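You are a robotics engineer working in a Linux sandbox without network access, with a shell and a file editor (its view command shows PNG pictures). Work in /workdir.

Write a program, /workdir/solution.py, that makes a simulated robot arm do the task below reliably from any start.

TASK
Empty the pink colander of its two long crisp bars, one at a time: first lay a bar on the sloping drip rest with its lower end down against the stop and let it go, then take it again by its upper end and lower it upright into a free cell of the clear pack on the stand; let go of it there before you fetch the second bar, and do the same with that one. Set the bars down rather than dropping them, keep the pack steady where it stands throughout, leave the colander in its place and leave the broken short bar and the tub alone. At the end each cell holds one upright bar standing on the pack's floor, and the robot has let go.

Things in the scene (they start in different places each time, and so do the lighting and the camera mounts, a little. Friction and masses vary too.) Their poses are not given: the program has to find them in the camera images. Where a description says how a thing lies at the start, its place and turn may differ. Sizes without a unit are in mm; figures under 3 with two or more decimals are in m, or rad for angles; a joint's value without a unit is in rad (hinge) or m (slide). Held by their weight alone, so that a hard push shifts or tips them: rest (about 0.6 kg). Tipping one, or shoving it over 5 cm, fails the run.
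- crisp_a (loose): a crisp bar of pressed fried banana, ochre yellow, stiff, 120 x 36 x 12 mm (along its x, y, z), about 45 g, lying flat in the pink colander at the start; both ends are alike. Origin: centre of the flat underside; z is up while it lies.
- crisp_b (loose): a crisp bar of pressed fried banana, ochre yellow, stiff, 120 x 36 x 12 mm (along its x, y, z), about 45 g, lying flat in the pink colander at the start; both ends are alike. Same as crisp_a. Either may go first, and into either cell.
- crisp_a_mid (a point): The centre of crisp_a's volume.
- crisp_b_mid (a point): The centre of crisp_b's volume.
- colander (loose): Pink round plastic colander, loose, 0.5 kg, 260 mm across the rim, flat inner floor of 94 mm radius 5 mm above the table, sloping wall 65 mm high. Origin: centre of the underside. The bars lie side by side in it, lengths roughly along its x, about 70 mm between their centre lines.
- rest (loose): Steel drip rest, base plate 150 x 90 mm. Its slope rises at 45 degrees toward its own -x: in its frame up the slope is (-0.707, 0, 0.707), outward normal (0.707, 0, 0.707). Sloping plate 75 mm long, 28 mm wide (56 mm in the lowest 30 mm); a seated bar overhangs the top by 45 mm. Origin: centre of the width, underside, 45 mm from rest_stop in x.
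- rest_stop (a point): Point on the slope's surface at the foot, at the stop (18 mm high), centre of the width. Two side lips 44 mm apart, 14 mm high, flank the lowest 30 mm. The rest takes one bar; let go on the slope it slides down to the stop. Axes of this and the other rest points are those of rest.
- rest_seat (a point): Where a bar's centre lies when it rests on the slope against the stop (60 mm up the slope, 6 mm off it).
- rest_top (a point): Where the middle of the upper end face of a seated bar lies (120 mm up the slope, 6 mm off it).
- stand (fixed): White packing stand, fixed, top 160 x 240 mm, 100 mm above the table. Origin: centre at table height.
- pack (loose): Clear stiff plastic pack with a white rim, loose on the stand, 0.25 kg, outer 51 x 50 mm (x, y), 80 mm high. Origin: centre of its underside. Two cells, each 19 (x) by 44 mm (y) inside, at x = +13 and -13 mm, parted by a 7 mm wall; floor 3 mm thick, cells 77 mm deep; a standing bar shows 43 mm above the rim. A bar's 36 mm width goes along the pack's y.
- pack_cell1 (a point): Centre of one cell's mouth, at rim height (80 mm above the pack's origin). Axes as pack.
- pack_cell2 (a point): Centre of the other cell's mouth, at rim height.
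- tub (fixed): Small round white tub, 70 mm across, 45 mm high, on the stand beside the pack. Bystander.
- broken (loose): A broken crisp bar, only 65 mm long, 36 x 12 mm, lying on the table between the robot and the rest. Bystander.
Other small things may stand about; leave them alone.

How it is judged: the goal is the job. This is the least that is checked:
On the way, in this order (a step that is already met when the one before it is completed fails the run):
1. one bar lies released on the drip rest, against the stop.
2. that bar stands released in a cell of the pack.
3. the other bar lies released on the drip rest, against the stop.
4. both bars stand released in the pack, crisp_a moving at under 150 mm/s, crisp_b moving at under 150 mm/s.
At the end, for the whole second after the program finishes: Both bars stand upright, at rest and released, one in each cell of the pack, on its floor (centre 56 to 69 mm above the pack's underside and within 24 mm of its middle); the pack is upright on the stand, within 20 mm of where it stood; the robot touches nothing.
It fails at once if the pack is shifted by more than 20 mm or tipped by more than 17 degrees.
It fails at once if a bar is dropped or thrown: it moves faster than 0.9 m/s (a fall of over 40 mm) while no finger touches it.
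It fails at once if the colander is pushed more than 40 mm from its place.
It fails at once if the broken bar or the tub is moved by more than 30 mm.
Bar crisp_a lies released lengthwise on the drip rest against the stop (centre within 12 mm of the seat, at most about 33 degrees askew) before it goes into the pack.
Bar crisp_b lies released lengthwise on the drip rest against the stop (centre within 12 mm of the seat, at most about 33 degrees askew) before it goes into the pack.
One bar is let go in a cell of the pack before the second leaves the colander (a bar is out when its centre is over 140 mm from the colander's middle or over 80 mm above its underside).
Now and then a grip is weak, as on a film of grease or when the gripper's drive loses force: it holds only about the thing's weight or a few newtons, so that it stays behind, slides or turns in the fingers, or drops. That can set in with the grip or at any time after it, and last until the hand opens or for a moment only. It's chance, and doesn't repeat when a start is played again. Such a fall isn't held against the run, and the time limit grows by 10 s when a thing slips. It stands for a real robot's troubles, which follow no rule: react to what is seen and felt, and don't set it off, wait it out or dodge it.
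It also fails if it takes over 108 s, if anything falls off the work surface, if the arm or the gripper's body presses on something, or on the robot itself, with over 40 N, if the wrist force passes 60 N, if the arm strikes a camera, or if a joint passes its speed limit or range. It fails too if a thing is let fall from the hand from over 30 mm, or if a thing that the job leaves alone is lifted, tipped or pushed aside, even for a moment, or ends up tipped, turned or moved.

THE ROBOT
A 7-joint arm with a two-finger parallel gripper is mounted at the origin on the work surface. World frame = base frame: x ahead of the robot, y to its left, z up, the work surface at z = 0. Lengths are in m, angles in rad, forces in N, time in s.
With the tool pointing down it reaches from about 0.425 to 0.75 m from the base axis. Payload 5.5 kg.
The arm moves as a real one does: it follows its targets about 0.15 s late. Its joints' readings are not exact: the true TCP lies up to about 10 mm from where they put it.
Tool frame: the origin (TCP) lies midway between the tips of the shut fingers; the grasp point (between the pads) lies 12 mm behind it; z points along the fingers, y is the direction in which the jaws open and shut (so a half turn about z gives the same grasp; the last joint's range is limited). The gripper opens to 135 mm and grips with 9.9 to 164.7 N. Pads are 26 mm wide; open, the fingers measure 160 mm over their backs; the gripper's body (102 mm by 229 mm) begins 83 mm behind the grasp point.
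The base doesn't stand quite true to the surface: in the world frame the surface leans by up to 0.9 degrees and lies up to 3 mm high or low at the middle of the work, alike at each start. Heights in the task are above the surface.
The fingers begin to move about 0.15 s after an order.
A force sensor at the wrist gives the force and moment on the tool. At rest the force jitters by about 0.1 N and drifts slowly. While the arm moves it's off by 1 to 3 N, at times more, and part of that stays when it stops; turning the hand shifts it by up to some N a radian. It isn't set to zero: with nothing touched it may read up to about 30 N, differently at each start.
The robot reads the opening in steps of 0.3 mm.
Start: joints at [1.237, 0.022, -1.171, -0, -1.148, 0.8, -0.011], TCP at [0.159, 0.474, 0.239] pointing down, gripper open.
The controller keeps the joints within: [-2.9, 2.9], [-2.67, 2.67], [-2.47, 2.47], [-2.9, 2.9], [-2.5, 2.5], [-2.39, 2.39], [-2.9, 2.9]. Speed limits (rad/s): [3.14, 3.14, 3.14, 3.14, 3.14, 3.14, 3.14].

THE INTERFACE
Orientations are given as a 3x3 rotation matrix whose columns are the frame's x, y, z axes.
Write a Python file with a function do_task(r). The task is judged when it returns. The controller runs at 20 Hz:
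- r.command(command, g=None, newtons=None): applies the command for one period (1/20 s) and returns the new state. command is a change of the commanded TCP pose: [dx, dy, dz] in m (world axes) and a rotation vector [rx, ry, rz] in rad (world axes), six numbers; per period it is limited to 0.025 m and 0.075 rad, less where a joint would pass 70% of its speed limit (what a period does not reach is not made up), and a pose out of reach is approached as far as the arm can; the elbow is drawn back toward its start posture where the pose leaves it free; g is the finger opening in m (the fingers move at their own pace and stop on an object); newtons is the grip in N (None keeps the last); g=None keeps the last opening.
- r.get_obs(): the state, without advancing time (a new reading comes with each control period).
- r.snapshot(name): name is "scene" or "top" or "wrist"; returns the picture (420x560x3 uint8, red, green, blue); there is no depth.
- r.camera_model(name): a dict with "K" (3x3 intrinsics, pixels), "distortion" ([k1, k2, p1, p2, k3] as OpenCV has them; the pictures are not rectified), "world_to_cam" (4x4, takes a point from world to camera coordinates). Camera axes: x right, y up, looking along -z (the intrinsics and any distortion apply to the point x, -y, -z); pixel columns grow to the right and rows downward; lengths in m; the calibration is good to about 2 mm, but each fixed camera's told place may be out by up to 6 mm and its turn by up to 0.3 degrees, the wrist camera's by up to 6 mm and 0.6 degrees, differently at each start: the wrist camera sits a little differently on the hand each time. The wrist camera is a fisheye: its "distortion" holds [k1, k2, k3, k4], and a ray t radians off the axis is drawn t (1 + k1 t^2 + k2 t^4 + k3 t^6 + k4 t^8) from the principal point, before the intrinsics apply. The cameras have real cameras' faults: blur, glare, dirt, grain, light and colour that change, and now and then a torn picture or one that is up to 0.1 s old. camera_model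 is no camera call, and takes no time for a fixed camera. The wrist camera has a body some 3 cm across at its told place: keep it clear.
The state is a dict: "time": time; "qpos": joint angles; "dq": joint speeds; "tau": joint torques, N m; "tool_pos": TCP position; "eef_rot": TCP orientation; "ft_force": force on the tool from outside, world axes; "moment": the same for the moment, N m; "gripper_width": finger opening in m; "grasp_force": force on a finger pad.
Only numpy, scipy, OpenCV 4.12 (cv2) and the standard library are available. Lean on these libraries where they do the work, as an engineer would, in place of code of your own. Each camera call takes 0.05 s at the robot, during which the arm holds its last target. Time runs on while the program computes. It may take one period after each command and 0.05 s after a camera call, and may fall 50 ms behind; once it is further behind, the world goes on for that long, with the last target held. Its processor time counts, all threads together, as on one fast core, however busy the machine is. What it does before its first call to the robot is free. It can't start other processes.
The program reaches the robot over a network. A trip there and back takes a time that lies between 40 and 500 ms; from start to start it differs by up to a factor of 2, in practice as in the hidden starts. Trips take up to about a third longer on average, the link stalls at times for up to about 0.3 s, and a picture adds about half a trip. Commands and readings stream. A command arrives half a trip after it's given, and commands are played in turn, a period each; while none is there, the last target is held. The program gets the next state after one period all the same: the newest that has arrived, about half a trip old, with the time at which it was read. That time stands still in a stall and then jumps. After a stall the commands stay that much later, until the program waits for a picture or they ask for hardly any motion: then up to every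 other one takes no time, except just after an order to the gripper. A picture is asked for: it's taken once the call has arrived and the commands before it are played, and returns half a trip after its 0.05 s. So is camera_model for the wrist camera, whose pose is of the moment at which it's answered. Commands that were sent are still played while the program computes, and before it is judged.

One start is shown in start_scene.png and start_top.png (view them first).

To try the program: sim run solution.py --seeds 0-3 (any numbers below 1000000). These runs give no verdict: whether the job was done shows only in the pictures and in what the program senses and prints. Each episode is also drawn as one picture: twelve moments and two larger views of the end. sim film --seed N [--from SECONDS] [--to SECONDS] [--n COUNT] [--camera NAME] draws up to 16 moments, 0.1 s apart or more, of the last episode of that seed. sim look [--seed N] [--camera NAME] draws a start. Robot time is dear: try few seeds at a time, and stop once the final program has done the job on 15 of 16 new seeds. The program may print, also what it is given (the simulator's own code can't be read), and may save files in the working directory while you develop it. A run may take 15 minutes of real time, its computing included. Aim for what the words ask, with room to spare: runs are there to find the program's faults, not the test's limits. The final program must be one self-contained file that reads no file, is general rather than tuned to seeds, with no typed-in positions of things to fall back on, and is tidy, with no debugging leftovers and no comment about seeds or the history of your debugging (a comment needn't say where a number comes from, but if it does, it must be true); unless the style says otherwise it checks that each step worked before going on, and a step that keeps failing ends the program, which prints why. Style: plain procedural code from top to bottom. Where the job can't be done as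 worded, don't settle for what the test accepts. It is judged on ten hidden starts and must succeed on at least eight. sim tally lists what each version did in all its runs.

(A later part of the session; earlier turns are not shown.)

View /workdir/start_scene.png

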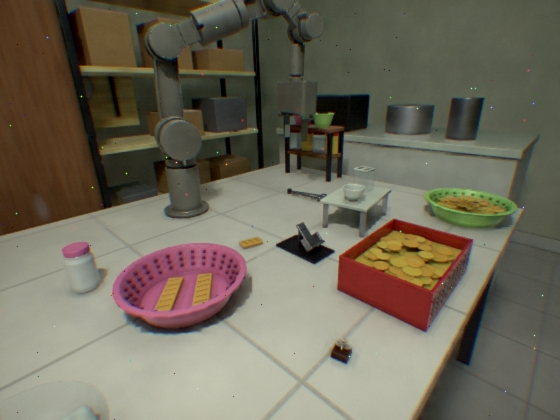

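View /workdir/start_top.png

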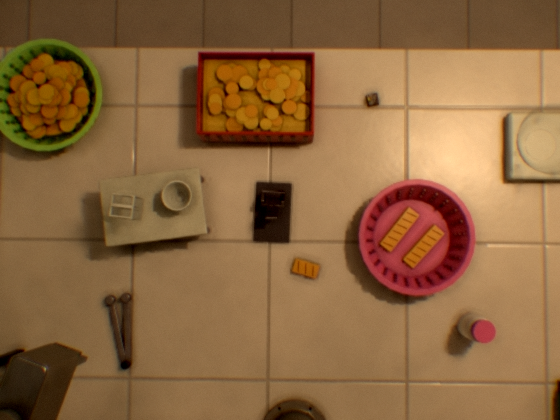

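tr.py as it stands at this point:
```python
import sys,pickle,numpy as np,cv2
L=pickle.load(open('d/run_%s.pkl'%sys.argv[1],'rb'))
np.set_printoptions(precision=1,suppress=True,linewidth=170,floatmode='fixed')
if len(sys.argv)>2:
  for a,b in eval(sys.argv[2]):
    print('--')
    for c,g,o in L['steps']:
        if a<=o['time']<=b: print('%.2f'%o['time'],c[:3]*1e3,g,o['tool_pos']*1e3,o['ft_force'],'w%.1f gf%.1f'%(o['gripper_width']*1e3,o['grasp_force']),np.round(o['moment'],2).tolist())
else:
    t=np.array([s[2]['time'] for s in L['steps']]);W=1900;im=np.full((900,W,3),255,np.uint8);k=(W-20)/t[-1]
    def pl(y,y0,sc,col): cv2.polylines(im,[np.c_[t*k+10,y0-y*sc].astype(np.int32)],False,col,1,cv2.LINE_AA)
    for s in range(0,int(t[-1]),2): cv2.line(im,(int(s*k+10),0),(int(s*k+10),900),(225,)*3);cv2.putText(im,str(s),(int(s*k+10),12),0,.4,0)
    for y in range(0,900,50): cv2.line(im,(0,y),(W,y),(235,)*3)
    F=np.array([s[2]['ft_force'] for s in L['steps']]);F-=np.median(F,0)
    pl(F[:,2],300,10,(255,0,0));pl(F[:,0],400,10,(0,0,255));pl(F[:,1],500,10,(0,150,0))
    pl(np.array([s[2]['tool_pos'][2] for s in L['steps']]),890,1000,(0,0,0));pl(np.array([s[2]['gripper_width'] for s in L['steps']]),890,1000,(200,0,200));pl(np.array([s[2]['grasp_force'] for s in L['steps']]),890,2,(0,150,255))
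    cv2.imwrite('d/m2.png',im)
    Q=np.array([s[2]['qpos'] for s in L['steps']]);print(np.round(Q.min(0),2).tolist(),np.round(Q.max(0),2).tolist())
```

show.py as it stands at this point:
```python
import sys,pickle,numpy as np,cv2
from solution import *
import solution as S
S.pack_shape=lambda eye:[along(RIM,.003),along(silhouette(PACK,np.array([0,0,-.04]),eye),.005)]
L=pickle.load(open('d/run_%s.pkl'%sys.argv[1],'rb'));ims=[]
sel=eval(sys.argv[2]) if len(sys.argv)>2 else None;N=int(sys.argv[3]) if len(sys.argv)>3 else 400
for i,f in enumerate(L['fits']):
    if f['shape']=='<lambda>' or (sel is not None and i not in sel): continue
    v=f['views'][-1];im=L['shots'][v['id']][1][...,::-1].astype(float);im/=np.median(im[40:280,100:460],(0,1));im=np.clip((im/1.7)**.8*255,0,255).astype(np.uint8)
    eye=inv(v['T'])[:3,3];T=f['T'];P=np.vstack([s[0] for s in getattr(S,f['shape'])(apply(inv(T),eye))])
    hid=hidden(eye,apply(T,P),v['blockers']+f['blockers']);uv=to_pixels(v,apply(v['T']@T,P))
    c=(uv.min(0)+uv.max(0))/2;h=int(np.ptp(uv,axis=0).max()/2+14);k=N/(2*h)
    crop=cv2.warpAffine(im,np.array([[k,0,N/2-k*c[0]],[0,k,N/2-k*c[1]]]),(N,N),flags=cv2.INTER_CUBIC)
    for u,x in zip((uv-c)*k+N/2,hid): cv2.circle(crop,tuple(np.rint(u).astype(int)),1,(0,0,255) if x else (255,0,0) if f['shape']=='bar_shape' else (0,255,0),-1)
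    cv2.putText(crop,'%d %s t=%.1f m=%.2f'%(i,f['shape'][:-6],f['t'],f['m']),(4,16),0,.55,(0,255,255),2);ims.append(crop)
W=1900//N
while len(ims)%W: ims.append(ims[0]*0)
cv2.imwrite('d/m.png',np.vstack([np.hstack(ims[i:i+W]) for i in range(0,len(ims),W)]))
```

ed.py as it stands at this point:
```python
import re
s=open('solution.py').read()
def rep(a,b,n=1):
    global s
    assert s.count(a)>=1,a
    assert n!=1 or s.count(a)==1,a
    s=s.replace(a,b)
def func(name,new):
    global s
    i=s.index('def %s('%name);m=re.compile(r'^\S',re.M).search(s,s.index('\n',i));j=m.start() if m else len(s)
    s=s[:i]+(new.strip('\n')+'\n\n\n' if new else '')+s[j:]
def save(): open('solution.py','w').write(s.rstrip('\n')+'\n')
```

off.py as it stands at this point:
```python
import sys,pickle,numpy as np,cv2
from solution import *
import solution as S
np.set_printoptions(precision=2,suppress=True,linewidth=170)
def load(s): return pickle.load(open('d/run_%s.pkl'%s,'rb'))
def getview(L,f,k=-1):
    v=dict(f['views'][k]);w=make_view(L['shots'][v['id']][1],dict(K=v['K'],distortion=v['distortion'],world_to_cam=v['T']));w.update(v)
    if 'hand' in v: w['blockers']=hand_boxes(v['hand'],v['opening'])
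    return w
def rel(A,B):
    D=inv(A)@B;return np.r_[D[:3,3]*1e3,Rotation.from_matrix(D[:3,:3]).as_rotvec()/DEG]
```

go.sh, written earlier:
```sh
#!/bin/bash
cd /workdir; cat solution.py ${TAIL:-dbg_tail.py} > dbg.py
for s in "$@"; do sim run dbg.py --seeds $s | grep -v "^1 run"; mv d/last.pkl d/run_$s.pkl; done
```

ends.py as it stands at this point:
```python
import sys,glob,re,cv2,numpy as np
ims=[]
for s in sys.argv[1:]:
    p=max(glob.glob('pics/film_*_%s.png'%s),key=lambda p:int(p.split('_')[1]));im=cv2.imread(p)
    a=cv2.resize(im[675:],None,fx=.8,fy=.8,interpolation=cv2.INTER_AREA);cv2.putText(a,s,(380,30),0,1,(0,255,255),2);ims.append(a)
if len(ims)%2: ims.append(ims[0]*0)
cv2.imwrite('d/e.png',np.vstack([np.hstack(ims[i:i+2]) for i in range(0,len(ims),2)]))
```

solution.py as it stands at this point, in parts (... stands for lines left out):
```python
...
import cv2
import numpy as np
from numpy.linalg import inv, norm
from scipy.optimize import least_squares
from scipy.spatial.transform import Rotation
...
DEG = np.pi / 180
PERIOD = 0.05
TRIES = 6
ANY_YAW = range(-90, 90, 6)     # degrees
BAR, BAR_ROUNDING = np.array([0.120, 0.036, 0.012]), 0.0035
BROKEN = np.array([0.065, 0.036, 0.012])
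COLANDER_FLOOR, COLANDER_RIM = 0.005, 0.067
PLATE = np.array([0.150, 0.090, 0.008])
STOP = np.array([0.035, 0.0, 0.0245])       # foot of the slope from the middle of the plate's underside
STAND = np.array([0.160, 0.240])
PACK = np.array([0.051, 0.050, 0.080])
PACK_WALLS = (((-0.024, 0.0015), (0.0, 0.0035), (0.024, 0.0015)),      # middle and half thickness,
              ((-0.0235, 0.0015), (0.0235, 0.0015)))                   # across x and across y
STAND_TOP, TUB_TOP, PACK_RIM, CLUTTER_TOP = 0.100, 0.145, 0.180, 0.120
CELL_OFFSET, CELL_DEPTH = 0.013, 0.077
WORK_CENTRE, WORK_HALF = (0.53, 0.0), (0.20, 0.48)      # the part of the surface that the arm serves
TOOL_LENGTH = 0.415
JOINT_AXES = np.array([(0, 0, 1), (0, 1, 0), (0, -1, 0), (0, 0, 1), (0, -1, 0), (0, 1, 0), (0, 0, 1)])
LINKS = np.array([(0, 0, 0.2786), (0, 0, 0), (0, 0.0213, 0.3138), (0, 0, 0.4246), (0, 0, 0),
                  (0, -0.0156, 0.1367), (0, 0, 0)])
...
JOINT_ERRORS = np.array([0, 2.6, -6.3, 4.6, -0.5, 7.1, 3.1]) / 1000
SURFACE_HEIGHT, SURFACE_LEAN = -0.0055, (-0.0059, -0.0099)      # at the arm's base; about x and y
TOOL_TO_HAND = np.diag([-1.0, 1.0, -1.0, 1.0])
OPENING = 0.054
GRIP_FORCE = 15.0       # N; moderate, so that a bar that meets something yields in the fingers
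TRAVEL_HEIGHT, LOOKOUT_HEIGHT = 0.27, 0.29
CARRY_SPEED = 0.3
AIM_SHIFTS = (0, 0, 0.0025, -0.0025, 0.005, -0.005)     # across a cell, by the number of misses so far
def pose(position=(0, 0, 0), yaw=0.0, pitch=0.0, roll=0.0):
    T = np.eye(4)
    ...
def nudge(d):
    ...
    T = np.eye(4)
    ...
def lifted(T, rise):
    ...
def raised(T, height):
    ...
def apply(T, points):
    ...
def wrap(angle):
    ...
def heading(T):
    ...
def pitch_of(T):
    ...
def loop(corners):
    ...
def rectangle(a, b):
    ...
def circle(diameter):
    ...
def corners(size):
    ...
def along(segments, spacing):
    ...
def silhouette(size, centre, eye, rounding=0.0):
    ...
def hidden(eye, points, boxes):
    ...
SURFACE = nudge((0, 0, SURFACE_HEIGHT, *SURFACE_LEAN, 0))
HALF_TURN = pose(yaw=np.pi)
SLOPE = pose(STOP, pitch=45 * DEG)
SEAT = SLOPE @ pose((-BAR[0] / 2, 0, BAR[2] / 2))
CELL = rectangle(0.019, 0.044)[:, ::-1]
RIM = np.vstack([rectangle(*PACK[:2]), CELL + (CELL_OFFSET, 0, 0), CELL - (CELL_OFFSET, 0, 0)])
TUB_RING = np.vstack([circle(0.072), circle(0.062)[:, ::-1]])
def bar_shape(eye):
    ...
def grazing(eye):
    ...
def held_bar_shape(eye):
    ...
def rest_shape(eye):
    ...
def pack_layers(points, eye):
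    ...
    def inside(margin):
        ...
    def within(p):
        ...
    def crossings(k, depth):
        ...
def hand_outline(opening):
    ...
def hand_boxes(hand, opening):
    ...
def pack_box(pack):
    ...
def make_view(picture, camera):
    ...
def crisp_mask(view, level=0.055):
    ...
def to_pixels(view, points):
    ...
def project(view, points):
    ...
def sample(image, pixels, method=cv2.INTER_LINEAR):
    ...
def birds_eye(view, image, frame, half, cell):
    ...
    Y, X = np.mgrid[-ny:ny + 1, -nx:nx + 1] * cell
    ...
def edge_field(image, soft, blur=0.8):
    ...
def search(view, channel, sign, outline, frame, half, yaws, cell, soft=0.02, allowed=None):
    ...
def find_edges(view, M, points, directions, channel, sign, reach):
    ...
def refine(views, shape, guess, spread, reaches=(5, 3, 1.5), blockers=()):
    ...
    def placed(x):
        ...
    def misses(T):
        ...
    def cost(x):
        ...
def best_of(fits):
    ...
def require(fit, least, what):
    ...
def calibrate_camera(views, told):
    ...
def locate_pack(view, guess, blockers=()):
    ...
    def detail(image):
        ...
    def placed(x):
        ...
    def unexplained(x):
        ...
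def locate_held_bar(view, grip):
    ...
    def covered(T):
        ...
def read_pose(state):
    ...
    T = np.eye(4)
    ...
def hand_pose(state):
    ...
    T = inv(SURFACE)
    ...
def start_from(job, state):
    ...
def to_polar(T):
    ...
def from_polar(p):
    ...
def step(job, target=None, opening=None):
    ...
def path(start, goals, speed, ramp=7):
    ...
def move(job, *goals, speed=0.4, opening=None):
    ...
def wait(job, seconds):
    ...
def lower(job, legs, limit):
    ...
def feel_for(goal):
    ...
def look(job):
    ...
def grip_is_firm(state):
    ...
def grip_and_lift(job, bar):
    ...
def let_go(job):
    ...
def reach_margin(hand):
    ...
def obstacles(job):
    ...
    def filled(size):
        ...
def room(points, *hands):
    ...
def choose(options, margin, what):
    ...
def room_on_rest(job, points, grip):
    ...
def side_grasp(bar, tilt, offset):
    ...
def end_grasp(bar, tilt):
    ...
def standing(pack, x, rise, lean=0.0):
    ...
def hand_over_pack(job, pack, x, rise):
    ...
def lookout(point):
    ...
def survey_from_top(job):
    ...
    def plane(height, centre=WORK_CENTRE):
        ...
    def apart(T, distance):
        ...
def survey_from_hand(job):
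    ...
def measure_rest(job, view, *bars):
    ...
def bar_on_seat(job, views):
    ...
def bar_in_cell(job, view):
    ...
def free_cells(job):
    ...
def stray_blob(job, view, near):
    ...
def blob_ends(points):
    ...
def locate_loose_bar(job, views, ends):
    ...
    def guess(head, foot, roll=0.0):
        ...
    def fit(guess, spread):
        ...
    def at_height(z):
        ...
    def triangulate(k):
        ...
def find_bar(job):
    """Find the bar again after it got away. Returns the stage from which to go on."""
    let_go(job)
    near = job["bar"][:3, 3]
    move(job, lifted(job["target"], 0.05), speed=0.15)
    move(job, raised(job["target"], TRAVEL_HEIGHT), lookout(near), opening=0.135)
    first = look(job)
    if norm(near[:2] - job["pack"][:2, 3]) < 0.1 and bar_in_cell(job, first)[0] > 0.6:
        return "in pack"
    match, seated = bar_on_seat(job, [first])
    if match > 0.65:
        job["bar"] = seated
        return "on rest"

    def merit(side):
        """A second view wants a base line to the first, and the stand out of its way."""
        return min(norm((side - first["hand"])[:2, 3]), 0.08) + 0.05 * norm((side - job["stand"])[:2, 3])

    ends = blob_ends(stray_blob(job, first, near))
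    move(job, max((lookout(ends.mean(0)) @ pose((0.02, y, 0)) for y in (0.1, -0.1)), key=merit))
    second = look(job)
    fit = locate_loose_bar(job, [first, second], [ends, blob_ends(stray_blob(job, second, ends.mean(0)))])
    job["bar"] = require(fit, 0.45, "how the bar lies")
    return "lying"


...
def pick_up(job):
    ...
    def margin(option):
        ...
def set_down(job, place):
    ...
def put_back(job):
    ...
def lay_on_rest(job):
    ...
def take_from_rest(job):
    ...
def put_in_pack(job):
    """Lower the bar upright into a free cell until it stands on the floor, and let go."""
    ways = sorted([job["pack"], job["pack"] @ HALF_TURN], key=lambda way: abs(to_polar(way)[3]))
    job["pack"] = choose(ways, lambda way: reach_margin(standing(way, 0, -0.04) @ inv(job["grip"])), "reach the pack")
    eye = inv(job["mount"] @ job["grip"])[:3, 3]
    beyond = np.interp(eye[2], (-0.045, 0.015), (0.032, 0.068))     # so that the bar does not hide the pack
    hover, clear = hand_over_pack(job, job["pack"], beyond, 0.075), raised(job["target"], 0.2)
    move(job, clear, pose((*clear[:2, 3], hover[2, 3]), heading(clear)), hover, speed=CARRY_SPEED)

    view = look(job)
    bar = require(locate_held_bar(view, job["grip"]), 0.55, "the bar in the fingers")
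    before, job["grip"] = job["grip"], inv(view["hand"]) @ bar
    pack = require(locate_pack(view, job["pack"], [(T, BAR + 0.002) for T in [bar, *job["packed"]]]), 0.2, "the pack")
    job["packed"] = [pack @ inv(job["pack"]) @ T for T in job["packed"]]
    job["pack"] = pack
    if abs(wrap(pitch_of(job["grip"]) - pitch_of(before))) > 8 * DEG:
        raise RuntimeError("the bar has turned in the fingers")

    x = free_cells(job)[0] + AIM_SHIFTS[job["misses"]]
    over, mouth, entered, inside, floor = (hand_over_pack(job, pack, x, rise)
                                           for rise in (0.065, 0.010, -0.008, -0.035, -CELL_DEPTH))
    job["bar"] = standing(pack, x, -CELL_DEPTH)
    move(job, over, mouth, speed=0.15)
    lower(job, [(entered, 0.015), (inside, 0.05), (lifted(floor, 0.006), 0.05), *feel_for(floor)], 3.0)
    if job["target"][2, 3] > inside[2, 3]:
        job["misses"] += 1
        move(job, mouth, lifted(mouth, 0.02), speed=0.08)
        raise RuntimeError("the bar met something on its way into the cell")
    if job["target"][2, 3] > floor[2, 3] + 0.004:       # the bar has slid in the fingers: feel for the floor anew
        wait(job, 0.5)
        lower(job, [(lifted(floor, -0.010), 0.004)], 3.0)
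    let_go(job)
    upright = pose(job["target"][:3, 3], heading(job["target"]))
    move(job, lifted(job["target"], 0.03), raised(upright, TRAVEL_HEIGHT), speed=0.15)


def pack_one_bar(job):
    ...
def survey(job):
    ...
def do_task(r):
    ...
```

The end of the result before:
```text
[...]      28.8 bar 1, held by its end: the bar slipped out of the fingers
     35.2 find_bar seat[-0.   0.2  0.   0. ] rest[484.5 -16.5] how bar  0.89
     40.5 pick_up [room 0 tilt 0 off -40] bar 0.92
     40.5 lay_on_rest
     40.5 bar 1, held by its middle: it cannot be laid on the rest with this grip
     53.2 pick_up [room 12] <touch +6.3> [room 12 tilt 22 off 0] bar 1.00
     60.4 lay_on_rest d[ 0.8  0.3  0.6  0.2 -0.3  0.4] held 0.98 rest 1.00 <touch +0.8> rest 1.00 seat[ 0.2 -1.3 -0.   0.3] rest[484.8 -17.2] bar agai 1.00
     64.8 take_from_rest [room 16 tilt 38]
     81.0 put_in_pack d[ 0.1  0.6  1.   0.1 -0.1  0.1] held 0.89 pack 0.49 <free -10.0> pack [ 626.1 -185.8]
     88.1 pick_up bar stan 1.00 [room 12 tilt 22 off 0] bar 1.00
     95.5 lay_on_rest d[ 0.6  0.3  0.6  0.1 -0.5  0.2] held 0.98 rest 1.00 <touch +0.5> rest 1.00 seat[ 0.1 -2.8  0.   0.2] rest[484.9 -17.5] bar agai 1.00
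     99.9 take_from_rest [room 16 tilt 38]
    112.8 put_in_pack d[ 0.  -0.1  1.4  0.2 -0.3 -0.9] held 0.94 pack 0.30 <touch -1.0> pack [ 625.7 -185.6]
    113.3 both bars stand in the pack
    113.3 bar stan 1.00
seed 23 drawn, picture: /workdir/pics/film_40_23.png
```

```bash
cd /workdir && python3 tr.py 23; python3 show.py 23 "[i for i,f in enumerate(L['fits']) if f['by'] in('pack','measure_rest','bar_on_seat') and f['t']>55]" 380; python3 - <<'X'
import cv2,numpy as np
a=cv2.imread('/workdir/d/m.png');b=cv2.imread('/workdir/d/m2.png')
cv2.imwrite('/workdir/d/m.png',np.vstack([a,b[100:]]))
X
```

View /workdir/d/m.png

```text
[-0.6, -0.78, -2.31, -0.65, -1.31, 0.1, -0.15] [1.24, 0.93, 0.17, 0.14, -0.02, 2.26, 1.31]
```

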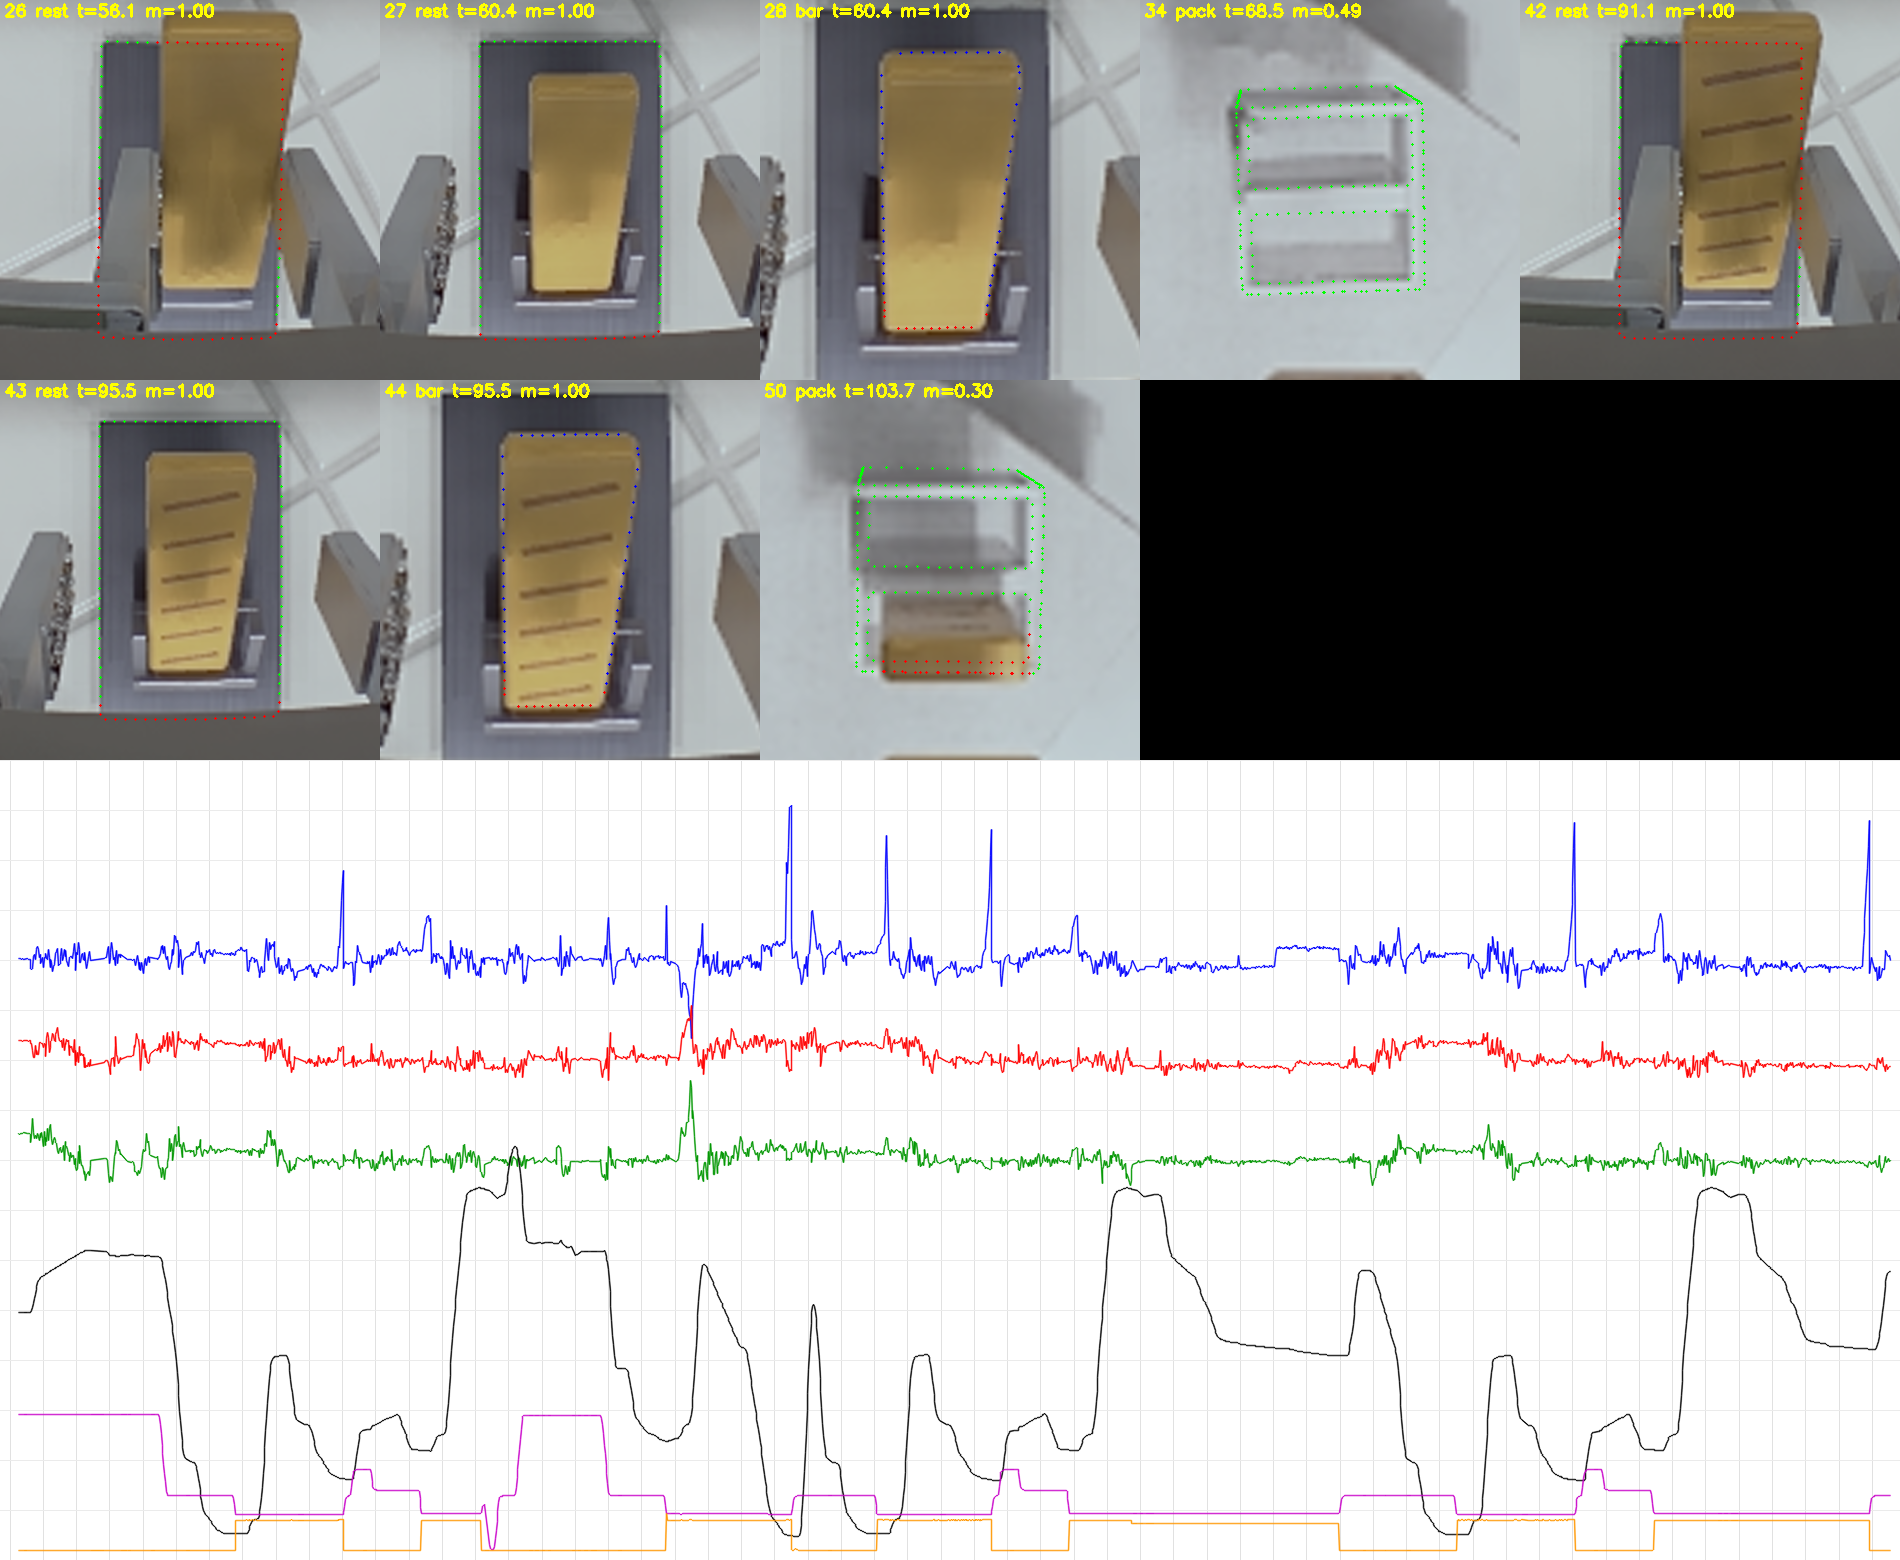

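```bash
cd /workdir && cat > e.py <<'X'
from ed import *
rep('''    move(job, lifted(job["target"], 0.05), speed=0.15)
    move(job, raised''','''    if job["target"][2, 3] < TRAVEL_HEIGHT:
        move(job, lifted(job["target"], 0.05), speed=0.15)
    move(job, raised''')
rep('''    pack = require(locate_pack(view, job["pack"], [(T, BAR + 0.002) for T in [bar, *job["packed"]]]), 0.2, "the pack")
''','''    match, pack = locate_pack(view, job["pack"], [(T, BAR + 0.002) for T in [bar, *job["packed"]]])
    if match < 0.2 and not job["misses"]:       # lost in shadow or glare, but not knocked since it was measured
        pack = job["pack"]
    else:
        pack = require((match, pack), 0.2, "the pack")
''')
save()
X
python3 e.py; python3 - <<'X'
import pickle,numpy as np
np.set_printoptions(precision=2,suppress=True,linewidth=170)
L=pickle.load(open('/workdir/d/run_23.pkl','rb'))
for c,g,o in L['steps']:
    if abs(o['dq']).max()>2.0 or o['qpos'][2]>-0.1: print('%.2f'%o['time'],o['dq'],o['qpos'],o['tool_pos'])
X
```

```text
29.99 [-0.    0.54  0.76 -0.    1.12  1.35  0.02] [-0.35  0.82 -0.1   0.05 -0.36  1.92  0.48] [ 0.64 -0.21  0.38]
30.04 [-0.    0.53  0.63 -0.    1.55  1.65  0.02] [-0.35  0.84 -0.06  0.05 -0.29  2.    0.48] [ 0.64 -0.21  0.39]
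30.09 [-0.    0.41  0.37  0.    1.72  1.66  0.01] [-0.35  0.87 -0.03  0.05 -0.2   2.08  0.49] [ 0.64 -0.21  0.39]
30.14 [-0.    0.26  0.19 -0.    1.4   1.29  0.01] [-0.35  0.88 -0.02  0.05 -0.12  2.16  0.49] [ 0.64 -0.21  0.4 ]
30.19 [-0.    0.13  0.1   0.    0.84  0.79  0.01] [-0.35  0.89 -0.01  0.05 -0.07  2.21  0.49] [ 0.64 -0.21  0.4 ]
30.24 [0.   0.06 0.06 0.   0.45 0.44 0.01] [-0.35  0.9  -0.01  0.05 -0.04  2.24  0.49] [ 0.64 -0.21  0.4 ]
30.29 [-0.    0.02  0.04 -0.    0.23  0.24  0.  ] [-0.35  0.9  -0.01  0.05 -0.02  2.26  0.49] [ 0.64 -0.21  0.4 ]
30.35 [-0.    0.03  0.15  0.   -0.28 -0.1   0.  ] [-0.35  0.9  -0.    0.05 -0.02  2.26  0.49] [ 0.64 -0.21  0.4 ]
30.40 [ 0.    0.01  0.28 -0.   -1.1  -0.82 -0.  ] [-0.35  0.9   0.01  0.05 -0.05  2.24  0.49] [ 0.64 -0.21  0.4 ]
30.44 [-0.    0.    0.34  0.   -1.58 -1.25 -0.21] [-0.35  0.9   0.02  0.05 -0.11  2.19  0.48] [ 0.64 -0.21  0.4 ]
30.50 [ 0.01  0.02  0.4   0.   -1.91 -1.55 -0.33] [-0.35  0.9   0.04  0.05 -0.21  2.11  0.47] [ 0.64 -0.21  0.4 ]
30.54 [ 0.03  0.03  0.42  0.   -2.02 -1.69 -0.44] [-0.34  0.9   0.06  0.05 -0.3   2.04  0.45] [ 0.64 -0.21  0.4 ]
30.59 [ 0.04  0.05  0.43 -0.03 -2.1  -1.8  -0.58] [-0.34  0.91  0.08  0.04 -0.4   1.96  0.43] [ 0.64 -0.21  0.39]
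30.64 [ 0.05  0.08  0.43 -0.09 -2.15 -1.89 -0.71] [-0.34  0.91  0.1   0.04 -0.51  1.86  0.39] [ 0.64 -0.21  0.38]
30.69 [ 0.06  0.11  0.44 -0.12 -2.17 -1.97 -0.84] [-0.34  0.91  0.12  0.04 -0.61  1.77  0.35] [ 0.64 -0.21  0.38]
30.74 [ 0.06  0.15  0.44 -0.12 -2.16 -2.   -0.93] [-0.34  0.92  0.15  0.03 -0.72  1.67  0.31] [ 0.64 -0.21  0.37]
30.80 [ 0.05  0.07  0.23 -0.1  -2.   -1.95 -0.95] [-0.33  0.93  0.17  0.02 -0.84  1.55  0.25] [ 0.64 -0.21  0.35]
30.84 [ 0.05 -0.01  0.05 -0.08 -1.77 -1.83 -0.9 ] [-0.33  0.93  0.17  0.02 -0.92  1.47  0.22] [ 0.64 -0.21  0.35]
30.89 [ 0.03 -0.03 -0.09 -0.06 -1.44 -1.61 -0.79] [-0.33  0.93  0.17  0.02 -1.    1.39  0.17] [ 0.64 -0.21  0.33]
30.94 [ 0.02 -0.15 -0.28 -0.04 -1.1  -1.33 -0.65] [-0.33  0.92  0.16  0.01 -1.07  1.31  0.14] [ 0.64 -0.21  0.32]
31.00 [ 0.01 -0.23 -0.41 -0.02 -0.72 -0.97 -0.47] [-0.33  0.91  0.14  0.01 -1.12  1.25  0.1 ] [ 0.64 -0.21  0.32]
31.04 [ 0.01 -0.26 -0.45 -0.01 -0.46 -0.71 -0.34] [-0.32  0.9   0.12  0.01 -1.14  1.21  0.09] [ 0.64 -0.21  0.31]
31.09 [ 0.   -0.27 -0.46 -0.01 -0.2  -0.44 -0.2 ] [-0.32  0.89  0.1   0.01 -1.16  1.18  0.07] [ 0.64 -0.21  0.31]
31.14 [ 0.   -0.27 -0.46 -0.   -0.03 -0.25 -0.12] [-0.32  0.88  0.08  0.01 -1.17  1.16  0.07] [ 0.64 -0.21  0.31]
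31.19 [ 0.   -0.27 -0.45 -0.    0.   -0.15 -0.06] [-0.32  0.86  0.05  0.01 -1.17  1.15  0.06] [ 0.64 -0.21  0.31]
31.48 [ 0.01 -0.09 -0.14 -0.03  0.06 -0.05 -0.02] [-0.32  0.8  -0.05  0.01 -1.14  1.14  0.05] [ 0.64 -0.21  0.31]
31.52 [ 0.01 -0.06 -0.09 -0.03  0.03 -0.04 -0.01] [-0.32  0.8  -0.05  0.01 -1.13  1.14  0.05] [ 0.64 -0.21  0.31]
31.57 [ 0.01 -0.04 -0.06 -0.03  0.02 -0.03 -0.01] [-0.32  0.8  -0.06  0.01 -1.13  1.14  0.05] [ 0.64 -0.21  0.31]
```

```bash
cd /workdir && cp solution.py sol_v6.py; cat > ends.py <<'X'
import sys,glob,re,cv2,numpy as np
ims=[]
for s in sys.argv[1:]:
    p=max(glob.glob('pics/film_*_%s.png'%s),key=lambda p:int(p.split('_')[1]));im=cv2.imread(p)
    a=np.hstack([cv2.resize(im[675+180:675+280,255:355],(300,300),interpolation=cv2.INTER_CUBIC),cv2.resize(im[450:675,900:],(400,300),interpolation=cv2.INTER_CUBIC),cv2.resize(im[675:,600:],(400,300),interpolation=cv2.INTER_AREA)])
    cv2.putText(a,s,(10,30),0,1,(0,0,255),2);ims.append(a)
cv2.imwrite('d/e.png',np.vstack(ims))
X
sim run solution.py --seeds 108-111 | grep -v drawn; python3 ends.py 108 109 110 111
```

View /workdir/d/e.png

```text
seed 108: ran (68.18 s, 1.97 s of it while the program computed)
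  peaks (forces smoothed over 0.04 s; joint_speed as a share of its limit): {'wrist_N': 16.75, 'joint_speed': 0.54}
  printed:
    both bars stand in the pack
seed 109: ran (71.85 s, 1.95 s of it while the program computed)
  peaks (forces smoothed over 0.04 s; joint_speed as a share of its limit): {'wrist_N': 17.72, 'joint_speed': 0.54}
  printed:
    both bars stand in the pack
seed 110: ran (72.5 s, 1.97 s of it while the program computed)
  peaks (forces smoothed over 0.04 s; joint_speed as a share of its limit): {'wrist_N': 22.61, 'joint_speed': 0.52}
  printed:
    both bars stand in the pack
seed 111: ran (75.36 s, 1.99 s of it while the program computed)
  peaks (forces smoothed over 0.04 s; joint_speed as a share of its limit): {'wrist_N': 14.12, 'joint_speed': 0.57}
  printed:
    both bars stand in the pack
4 run
```

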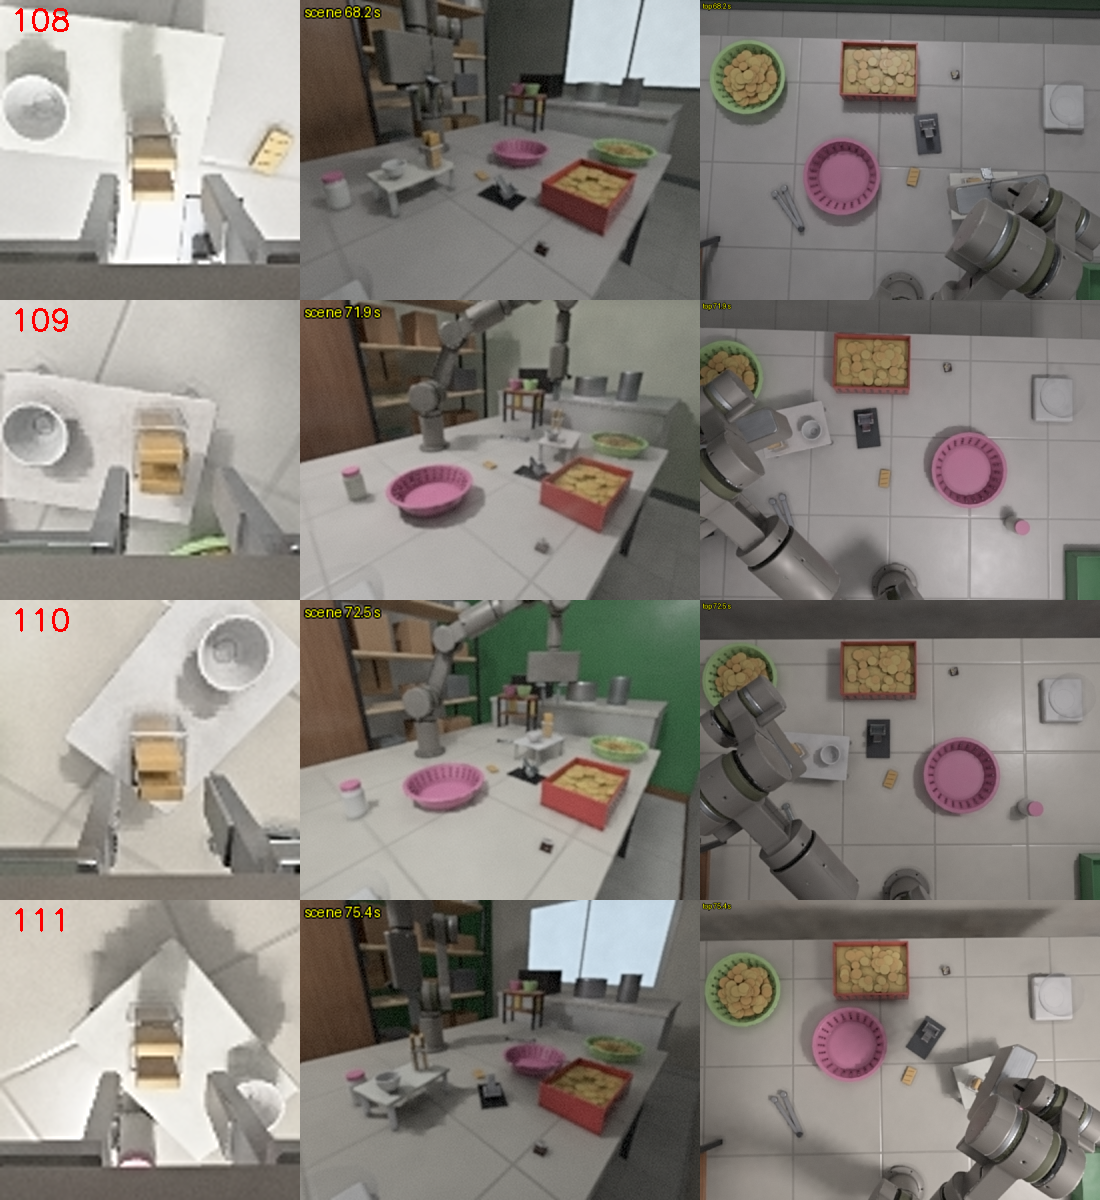

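```bash
cd /workdir && sim run solution.py --seeds 112-115 | grep -v drawn; python3 ends.py 112 113 114 115
```

View /workdir/d/e.png

```text
seed 112: ran (79.58 s, 1.96 s of it while the program computed)
  peaks (forces smoothed over 0.04 s; joint_speed as a share of its limit): {'wrist_N': 23.05, 'joint_speed': 0.55}
  printed:
    bar 1, lying: the bar slipped out of the fingers
    both bars stand in the pack
seed 113: ran (73.18 s, 2.33 s of it while the program computed)
  peaks (forces smoothed over 0.04 s; joint_speed as a share of its limit): {'wrist_N': 26.05, 'joint_speed': 0.6}
  printed:
    bar 1, held by its end: the bar has turned in the fingers
    both bars stand in the pack
seed 114: ran (48.08 s, 2.81 s of it while the program computed)
  peaks (forces smoothed over 0.04 s; joint_speed as a share of its limit): {'wrist_N': 6.85, 'joint_speed': 0.51}
  printed:
    bar 1, lying: the bar slipped out of the fingers
    bar 1, held by its end: the bar has turned in the fingers
    bar 1, held by its end: the bar has turned in the fingers
    bar 1, held by its end: the bar has turned in the fingers
    bar 1, held by its end: the bar has turned in the fingers
    bar 1, held by its end: the bar has turned in the fingers
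    gave up after 6 tries, for the reasons above
seed 115: ran (66.74 s, 1.99 s of it while the program computed)
  peaks (forces smoothed over 0.04 s; joint_speed as a share of its limit): {'wrist_N': 12.35, 'joint_speed': 0.55}
  printed:
    both bars stand in the pack
4 run
```

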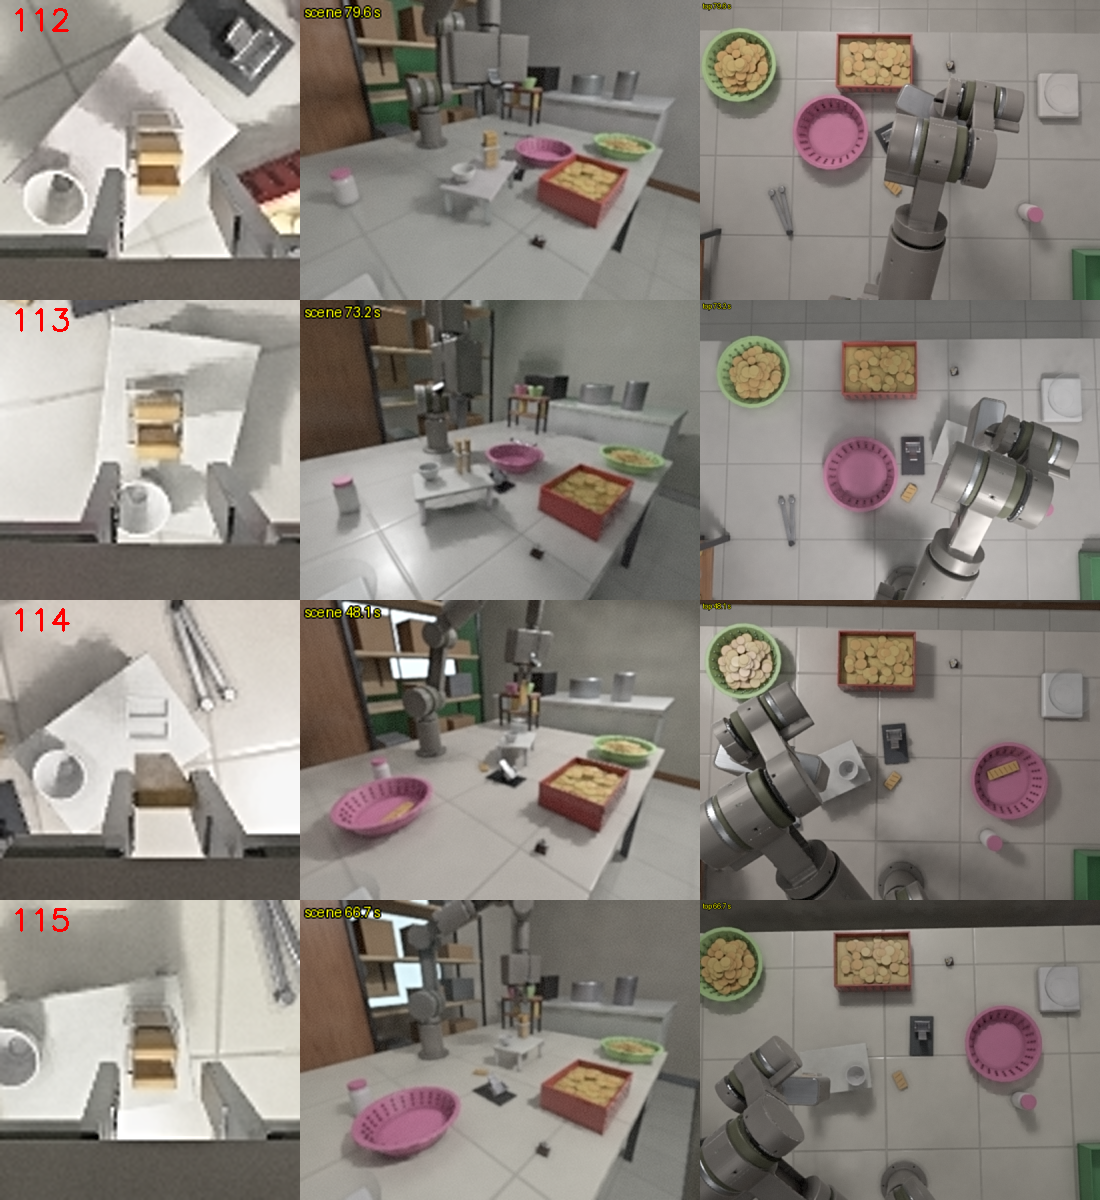

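```bash
cd /workdir && ./go.sh 114; cat > t24.py <<'X'
from off import *
ims=[]
for s in sys.argv[1:]:
  L=load(s);T=sorted({f['t'] for f in L['fits'] if f['by']=='pack'}&{f['t'] for f in L['fits'] if f['by']=='locate_held_bar'})
  for t in T[:4]:
    fs=[f for f in L['fits'] if f['by']=='locate_held_bar' and f['t']==t];v=getview(L,fs[0]);c=project(v,fs[0]['guess'][:3,3])
    print(s,'%.1f'%t,[('%.2f z%.0f'%(f['m'],inv(v['T']@f['T'])[2,3]*1e3)) for f in fs],'prior z%.0f'%(inv(v['T']@fs[0]['guess'])[2,3]*1e3))
    M=np.array([[4,0,160-4*c[0]],[0,4,160-4*c[1]]]);W=lambda a:cv2.warpAffine(a,M,(320,320),flags=cv2.INTER_CUBIC)
    a=W(np.clip(v['colour'][...,::-1]*150,0,255).astype(np.uint8));b=a.copy()
    P=np.vstack([x[0] for x in bar_shape(inv(v['T']@fs[0]['T'])[:3,3])])
    for u in (project(v,apply(fs[0]['T'],P))-c)*4+160: cv2.circle(b,tuple(np.rint(u).astype(int)),1,(255,0,0),-1)
    ims.append(np.vstack([b,W(np.dstack([crisp_mask(v)*255]*3)),W(np.dstack([np.clip(v['yellow']*800+60,0,255).astype(np.uint8)]*3))]))
cv2.imwrite('d/m.png',np.hstack(ims))
X
python3 t24.py 114
```

View /workdir/d/m.png

```text
seed 114: ran (40.24 s, 2.78 s of it while the program computed)
  peaks (forces smoothed over 0.04 s; joint_speed as a share of its limit): {'wrist_N': 10.45, 'joint_speed': 0.51}
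  printed:
      0.5 survey_from_top colander 0.82 rest 0.94 tub 0.46 two bars 0.93 two bars 0.90
      7.3 survey_from_hand fingers 0.98 pack 0.50 rest 0.96 rest [530.   32.3] 6 pack [374.5 312.8]
     13.6 pick_up [room 12 tilt 22 off 0] bar 1.00
     20.9 lay_on_rest d[ 0.5  0.2  0.5  0.  -0.1  0.3] held 0.89 rest 0.95 <touch +3.1> rest 1.00 seat[ 0.3 -0.5  0.   0.4] rest[528.7  32.2] bar agai 1.00
     25.2 take_from_rest [room 27 tilt 34]
     28.5 put_in_pack d[-18.4  -0.8  14.8   0.1 -19.6  -0.3] held 0.72 pack 0.59 pack [375.4 314.2]
     28.5 bar 1, held by its end: the bar has turned in the fingers
     30.6 put_in_pack d[ 18.8   1.6 -19.7  -0.1  19.3  -0.3] held 0.98 pack 0.63 pack [375.7 312.6]
     30.6 bar 1, held by its end: the bar has turned in the fingers
     32.6 put_in_pack d[-11.6  -1.5  16.8   0.5 -19.3  -0.9] held 0.93 pack 0.63 pack [375.2 312.7]
     32.6 bar 1, held by its end: the bar has turned in the fingers
     34.7 put_in_pack d[  5.2   1.4 -19.6  -0.3  19.2   0.8] held 1.00 pack 0.60 pack [375.2 312.9]
     34.7 bar 1, held by its end: the bar has turned in the fingers
     36.8 put_in_pack d[-11.4  -1.3  16.8   0.5 -19.3  -0.7] held 0.90 pack 0.63 pack [375.2 312.8]
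     36.8 bar 1, held by its end: the bar has turned in the fingers
     38.9 put_in_pack d[  5.6   1.3 -19.6  -0.3  19.3   0.6] held 0.98 pack 0.63 pack [375.3 312.9]
     38.9 bar 1, held by its end: the bar has turned in the fingers
     38.9 gave up after 6 tries, for the reasons above
     38.9
seed 114 drawn, picture: /workdir/pics/film_49_114.png
114 28.2 ['0.82 z-58', '0.65 z-0', '0.60 z-9', '0.67 z6', '0.72 z6'] prior z-61
114 30.3 ['0.66 z5', '0.95 z-60', '0.98 z-62', '0.98 z-56', '0.97 z-52'] prior z6
114 32.4 ['0.93 z-62', '0.94 z-3', '0.93 z6', '1.00 z6', '0.77 z6'] prior z-62
114 34.5 ['0.98 z5', '1.00 z-61', '0.84 z-51', '1.00 z-61', '0.97 z-56'] prior z6
```

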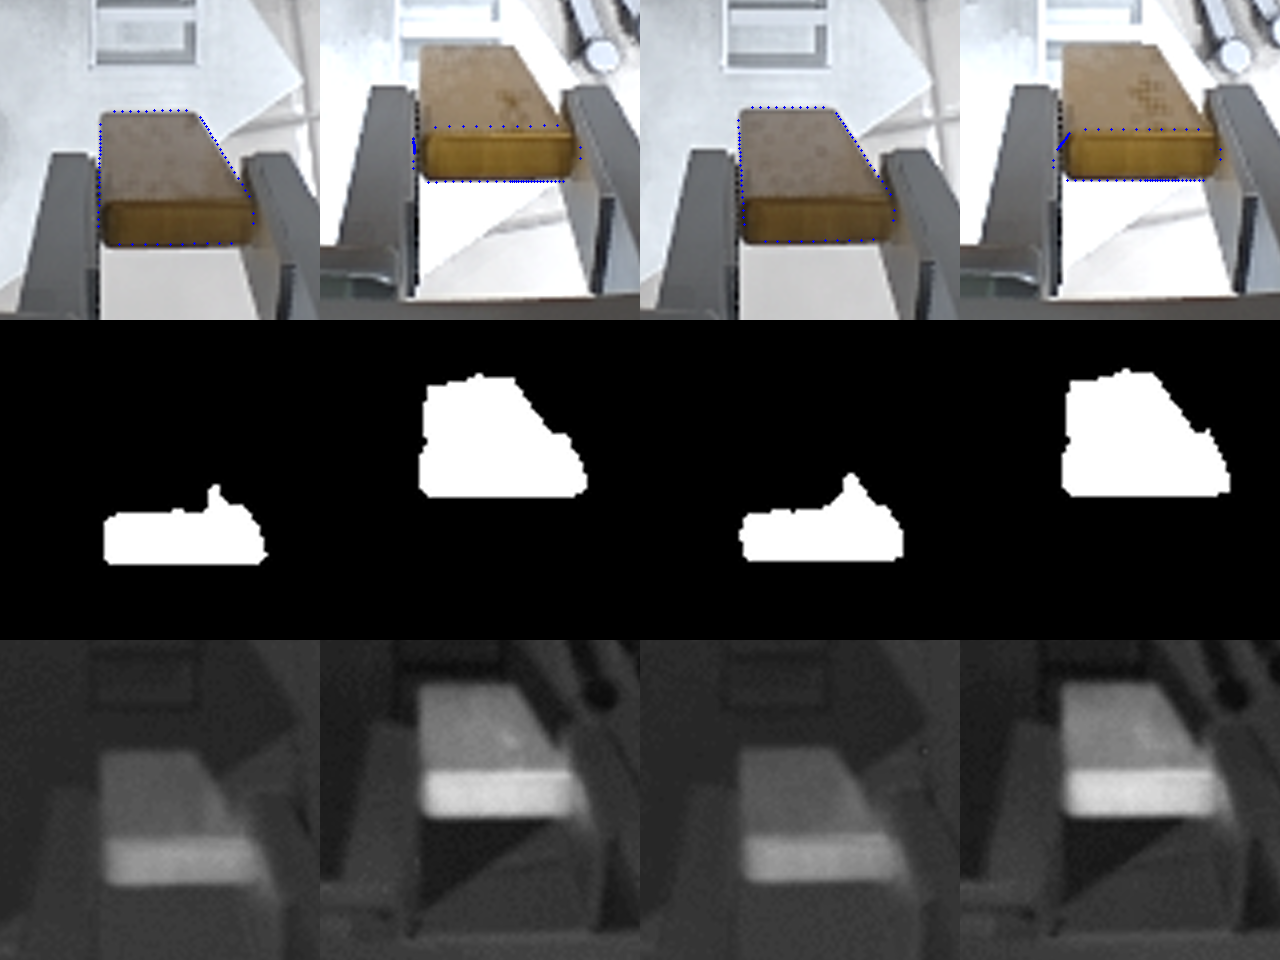

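```bash
cd /workdir && cat > t25.py <<'X'
from off import *
import glob
out=[]
for s in (7,12,13,19,10,26,100,104,103,1,9,11,5,23,114):
    L=load(s);seen=set()
    for f in L['fits']:
        if f['by']=='locate_held_bar' and f['t'] not in seen:
            seen.add(f['t']);T=f['T']
            if f['m']<.75: continue
            v=getview(L,f);eye=inv(v['T']@T)[:3,3]
            if s==114 and eye[2]>-.03 and eye[0]<-.2: T=max((g for g in L['fits'] if g['t']==f['t'] and g['by']=='locate_held_bar' and inv(v['T']@g['T'])[2,3]<-.055),key=lambda g:g['m'])['T']
            out.append((s,f['t'],v,T,f['guess'] if T is f['T'] else T))
pickle.dump(out,open('d/held.pkl','wb'))
for s,t,v,T,g in out:
    r,gr,b=cv2.split(cv2.blur(v['colour'],(3,3)));H=np.zeros(r.shape,np.uint8);cv2.fillConvexPoly(H,cv2.convexHull(project(v,apply(T,corners(BAR-.004))).astype(np.int32)),1)
    ring=(cv2.dilate(H,np.ones((45,45)))-cv2.dilate(H,np.ones((11,11))))>0
    a=(gr-b)/(gr+b+.3);c=(r-b)/(r+b+.3)
    print(s,'%.0f z%.0f'%(t,inv(v['T']@T)[2,3]*1e3),'gb in %.3f out %.3f | rb in %.3f out %.3f'%(np.percentile(a[H>0],20),np.percentile(a[ring],80),np.percentile(c[H>0],20),np.percentile(c[ring],80)))
X
python3 t25.py | sort -k6 -n | awk 'NR<=14'; python3 t25.py | awk '{if($8>a)a=$8; if($13>b)b=$13}END{print NR,"max out",a,b}'
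```

```text
114 28 z-58 gb in 0.030 out -0.003 | rb in 0.061 out -0.004
114 37 z-62 gb in 0.032 out -0.003 | rb in 0.065 out -0.004
114 32 z-62 gb in 0.033 out -0.003 | rb in 0.067 out -0.004
9 29 z-45 gb in 0.054 out -0.000 | rb in 0.103 out 0.004
26 29 z144 gb in 0.062 out 0.003 | rb in 0.116 out 0.000
26 58 z142 gb in 0.063 out 0.004 | rb in 0.118 out 0.001
114 34 z-61 gb in 0.072 out -0.006 | rb in 0.124 out -0.008
114 39 z-62 gb in 0.072 out -0.006 | rb in 0.126 out -0.008
9 58 z-44 gb in 0.073 out 0.001 | rb in 0.131 out 0.007
5 41 z-65 gb in 0.077 out 0.001 | rb in 0.138 out -0.001
23 69 z-76 gb in 0.078 out -0.002 | rb in 0.158 out 0.007
26 42 z-79 gb in 0.078 out 0.006 | rb in 0.139 out 0.006
13 29 z-73 gb in 0.085 out 0.001 | rb in 0.150 out 0.014
12 30 z-57 gb in 0.087 out 0.004 | rb in 0.155 out -0.000
65 max out 0.018 out
```

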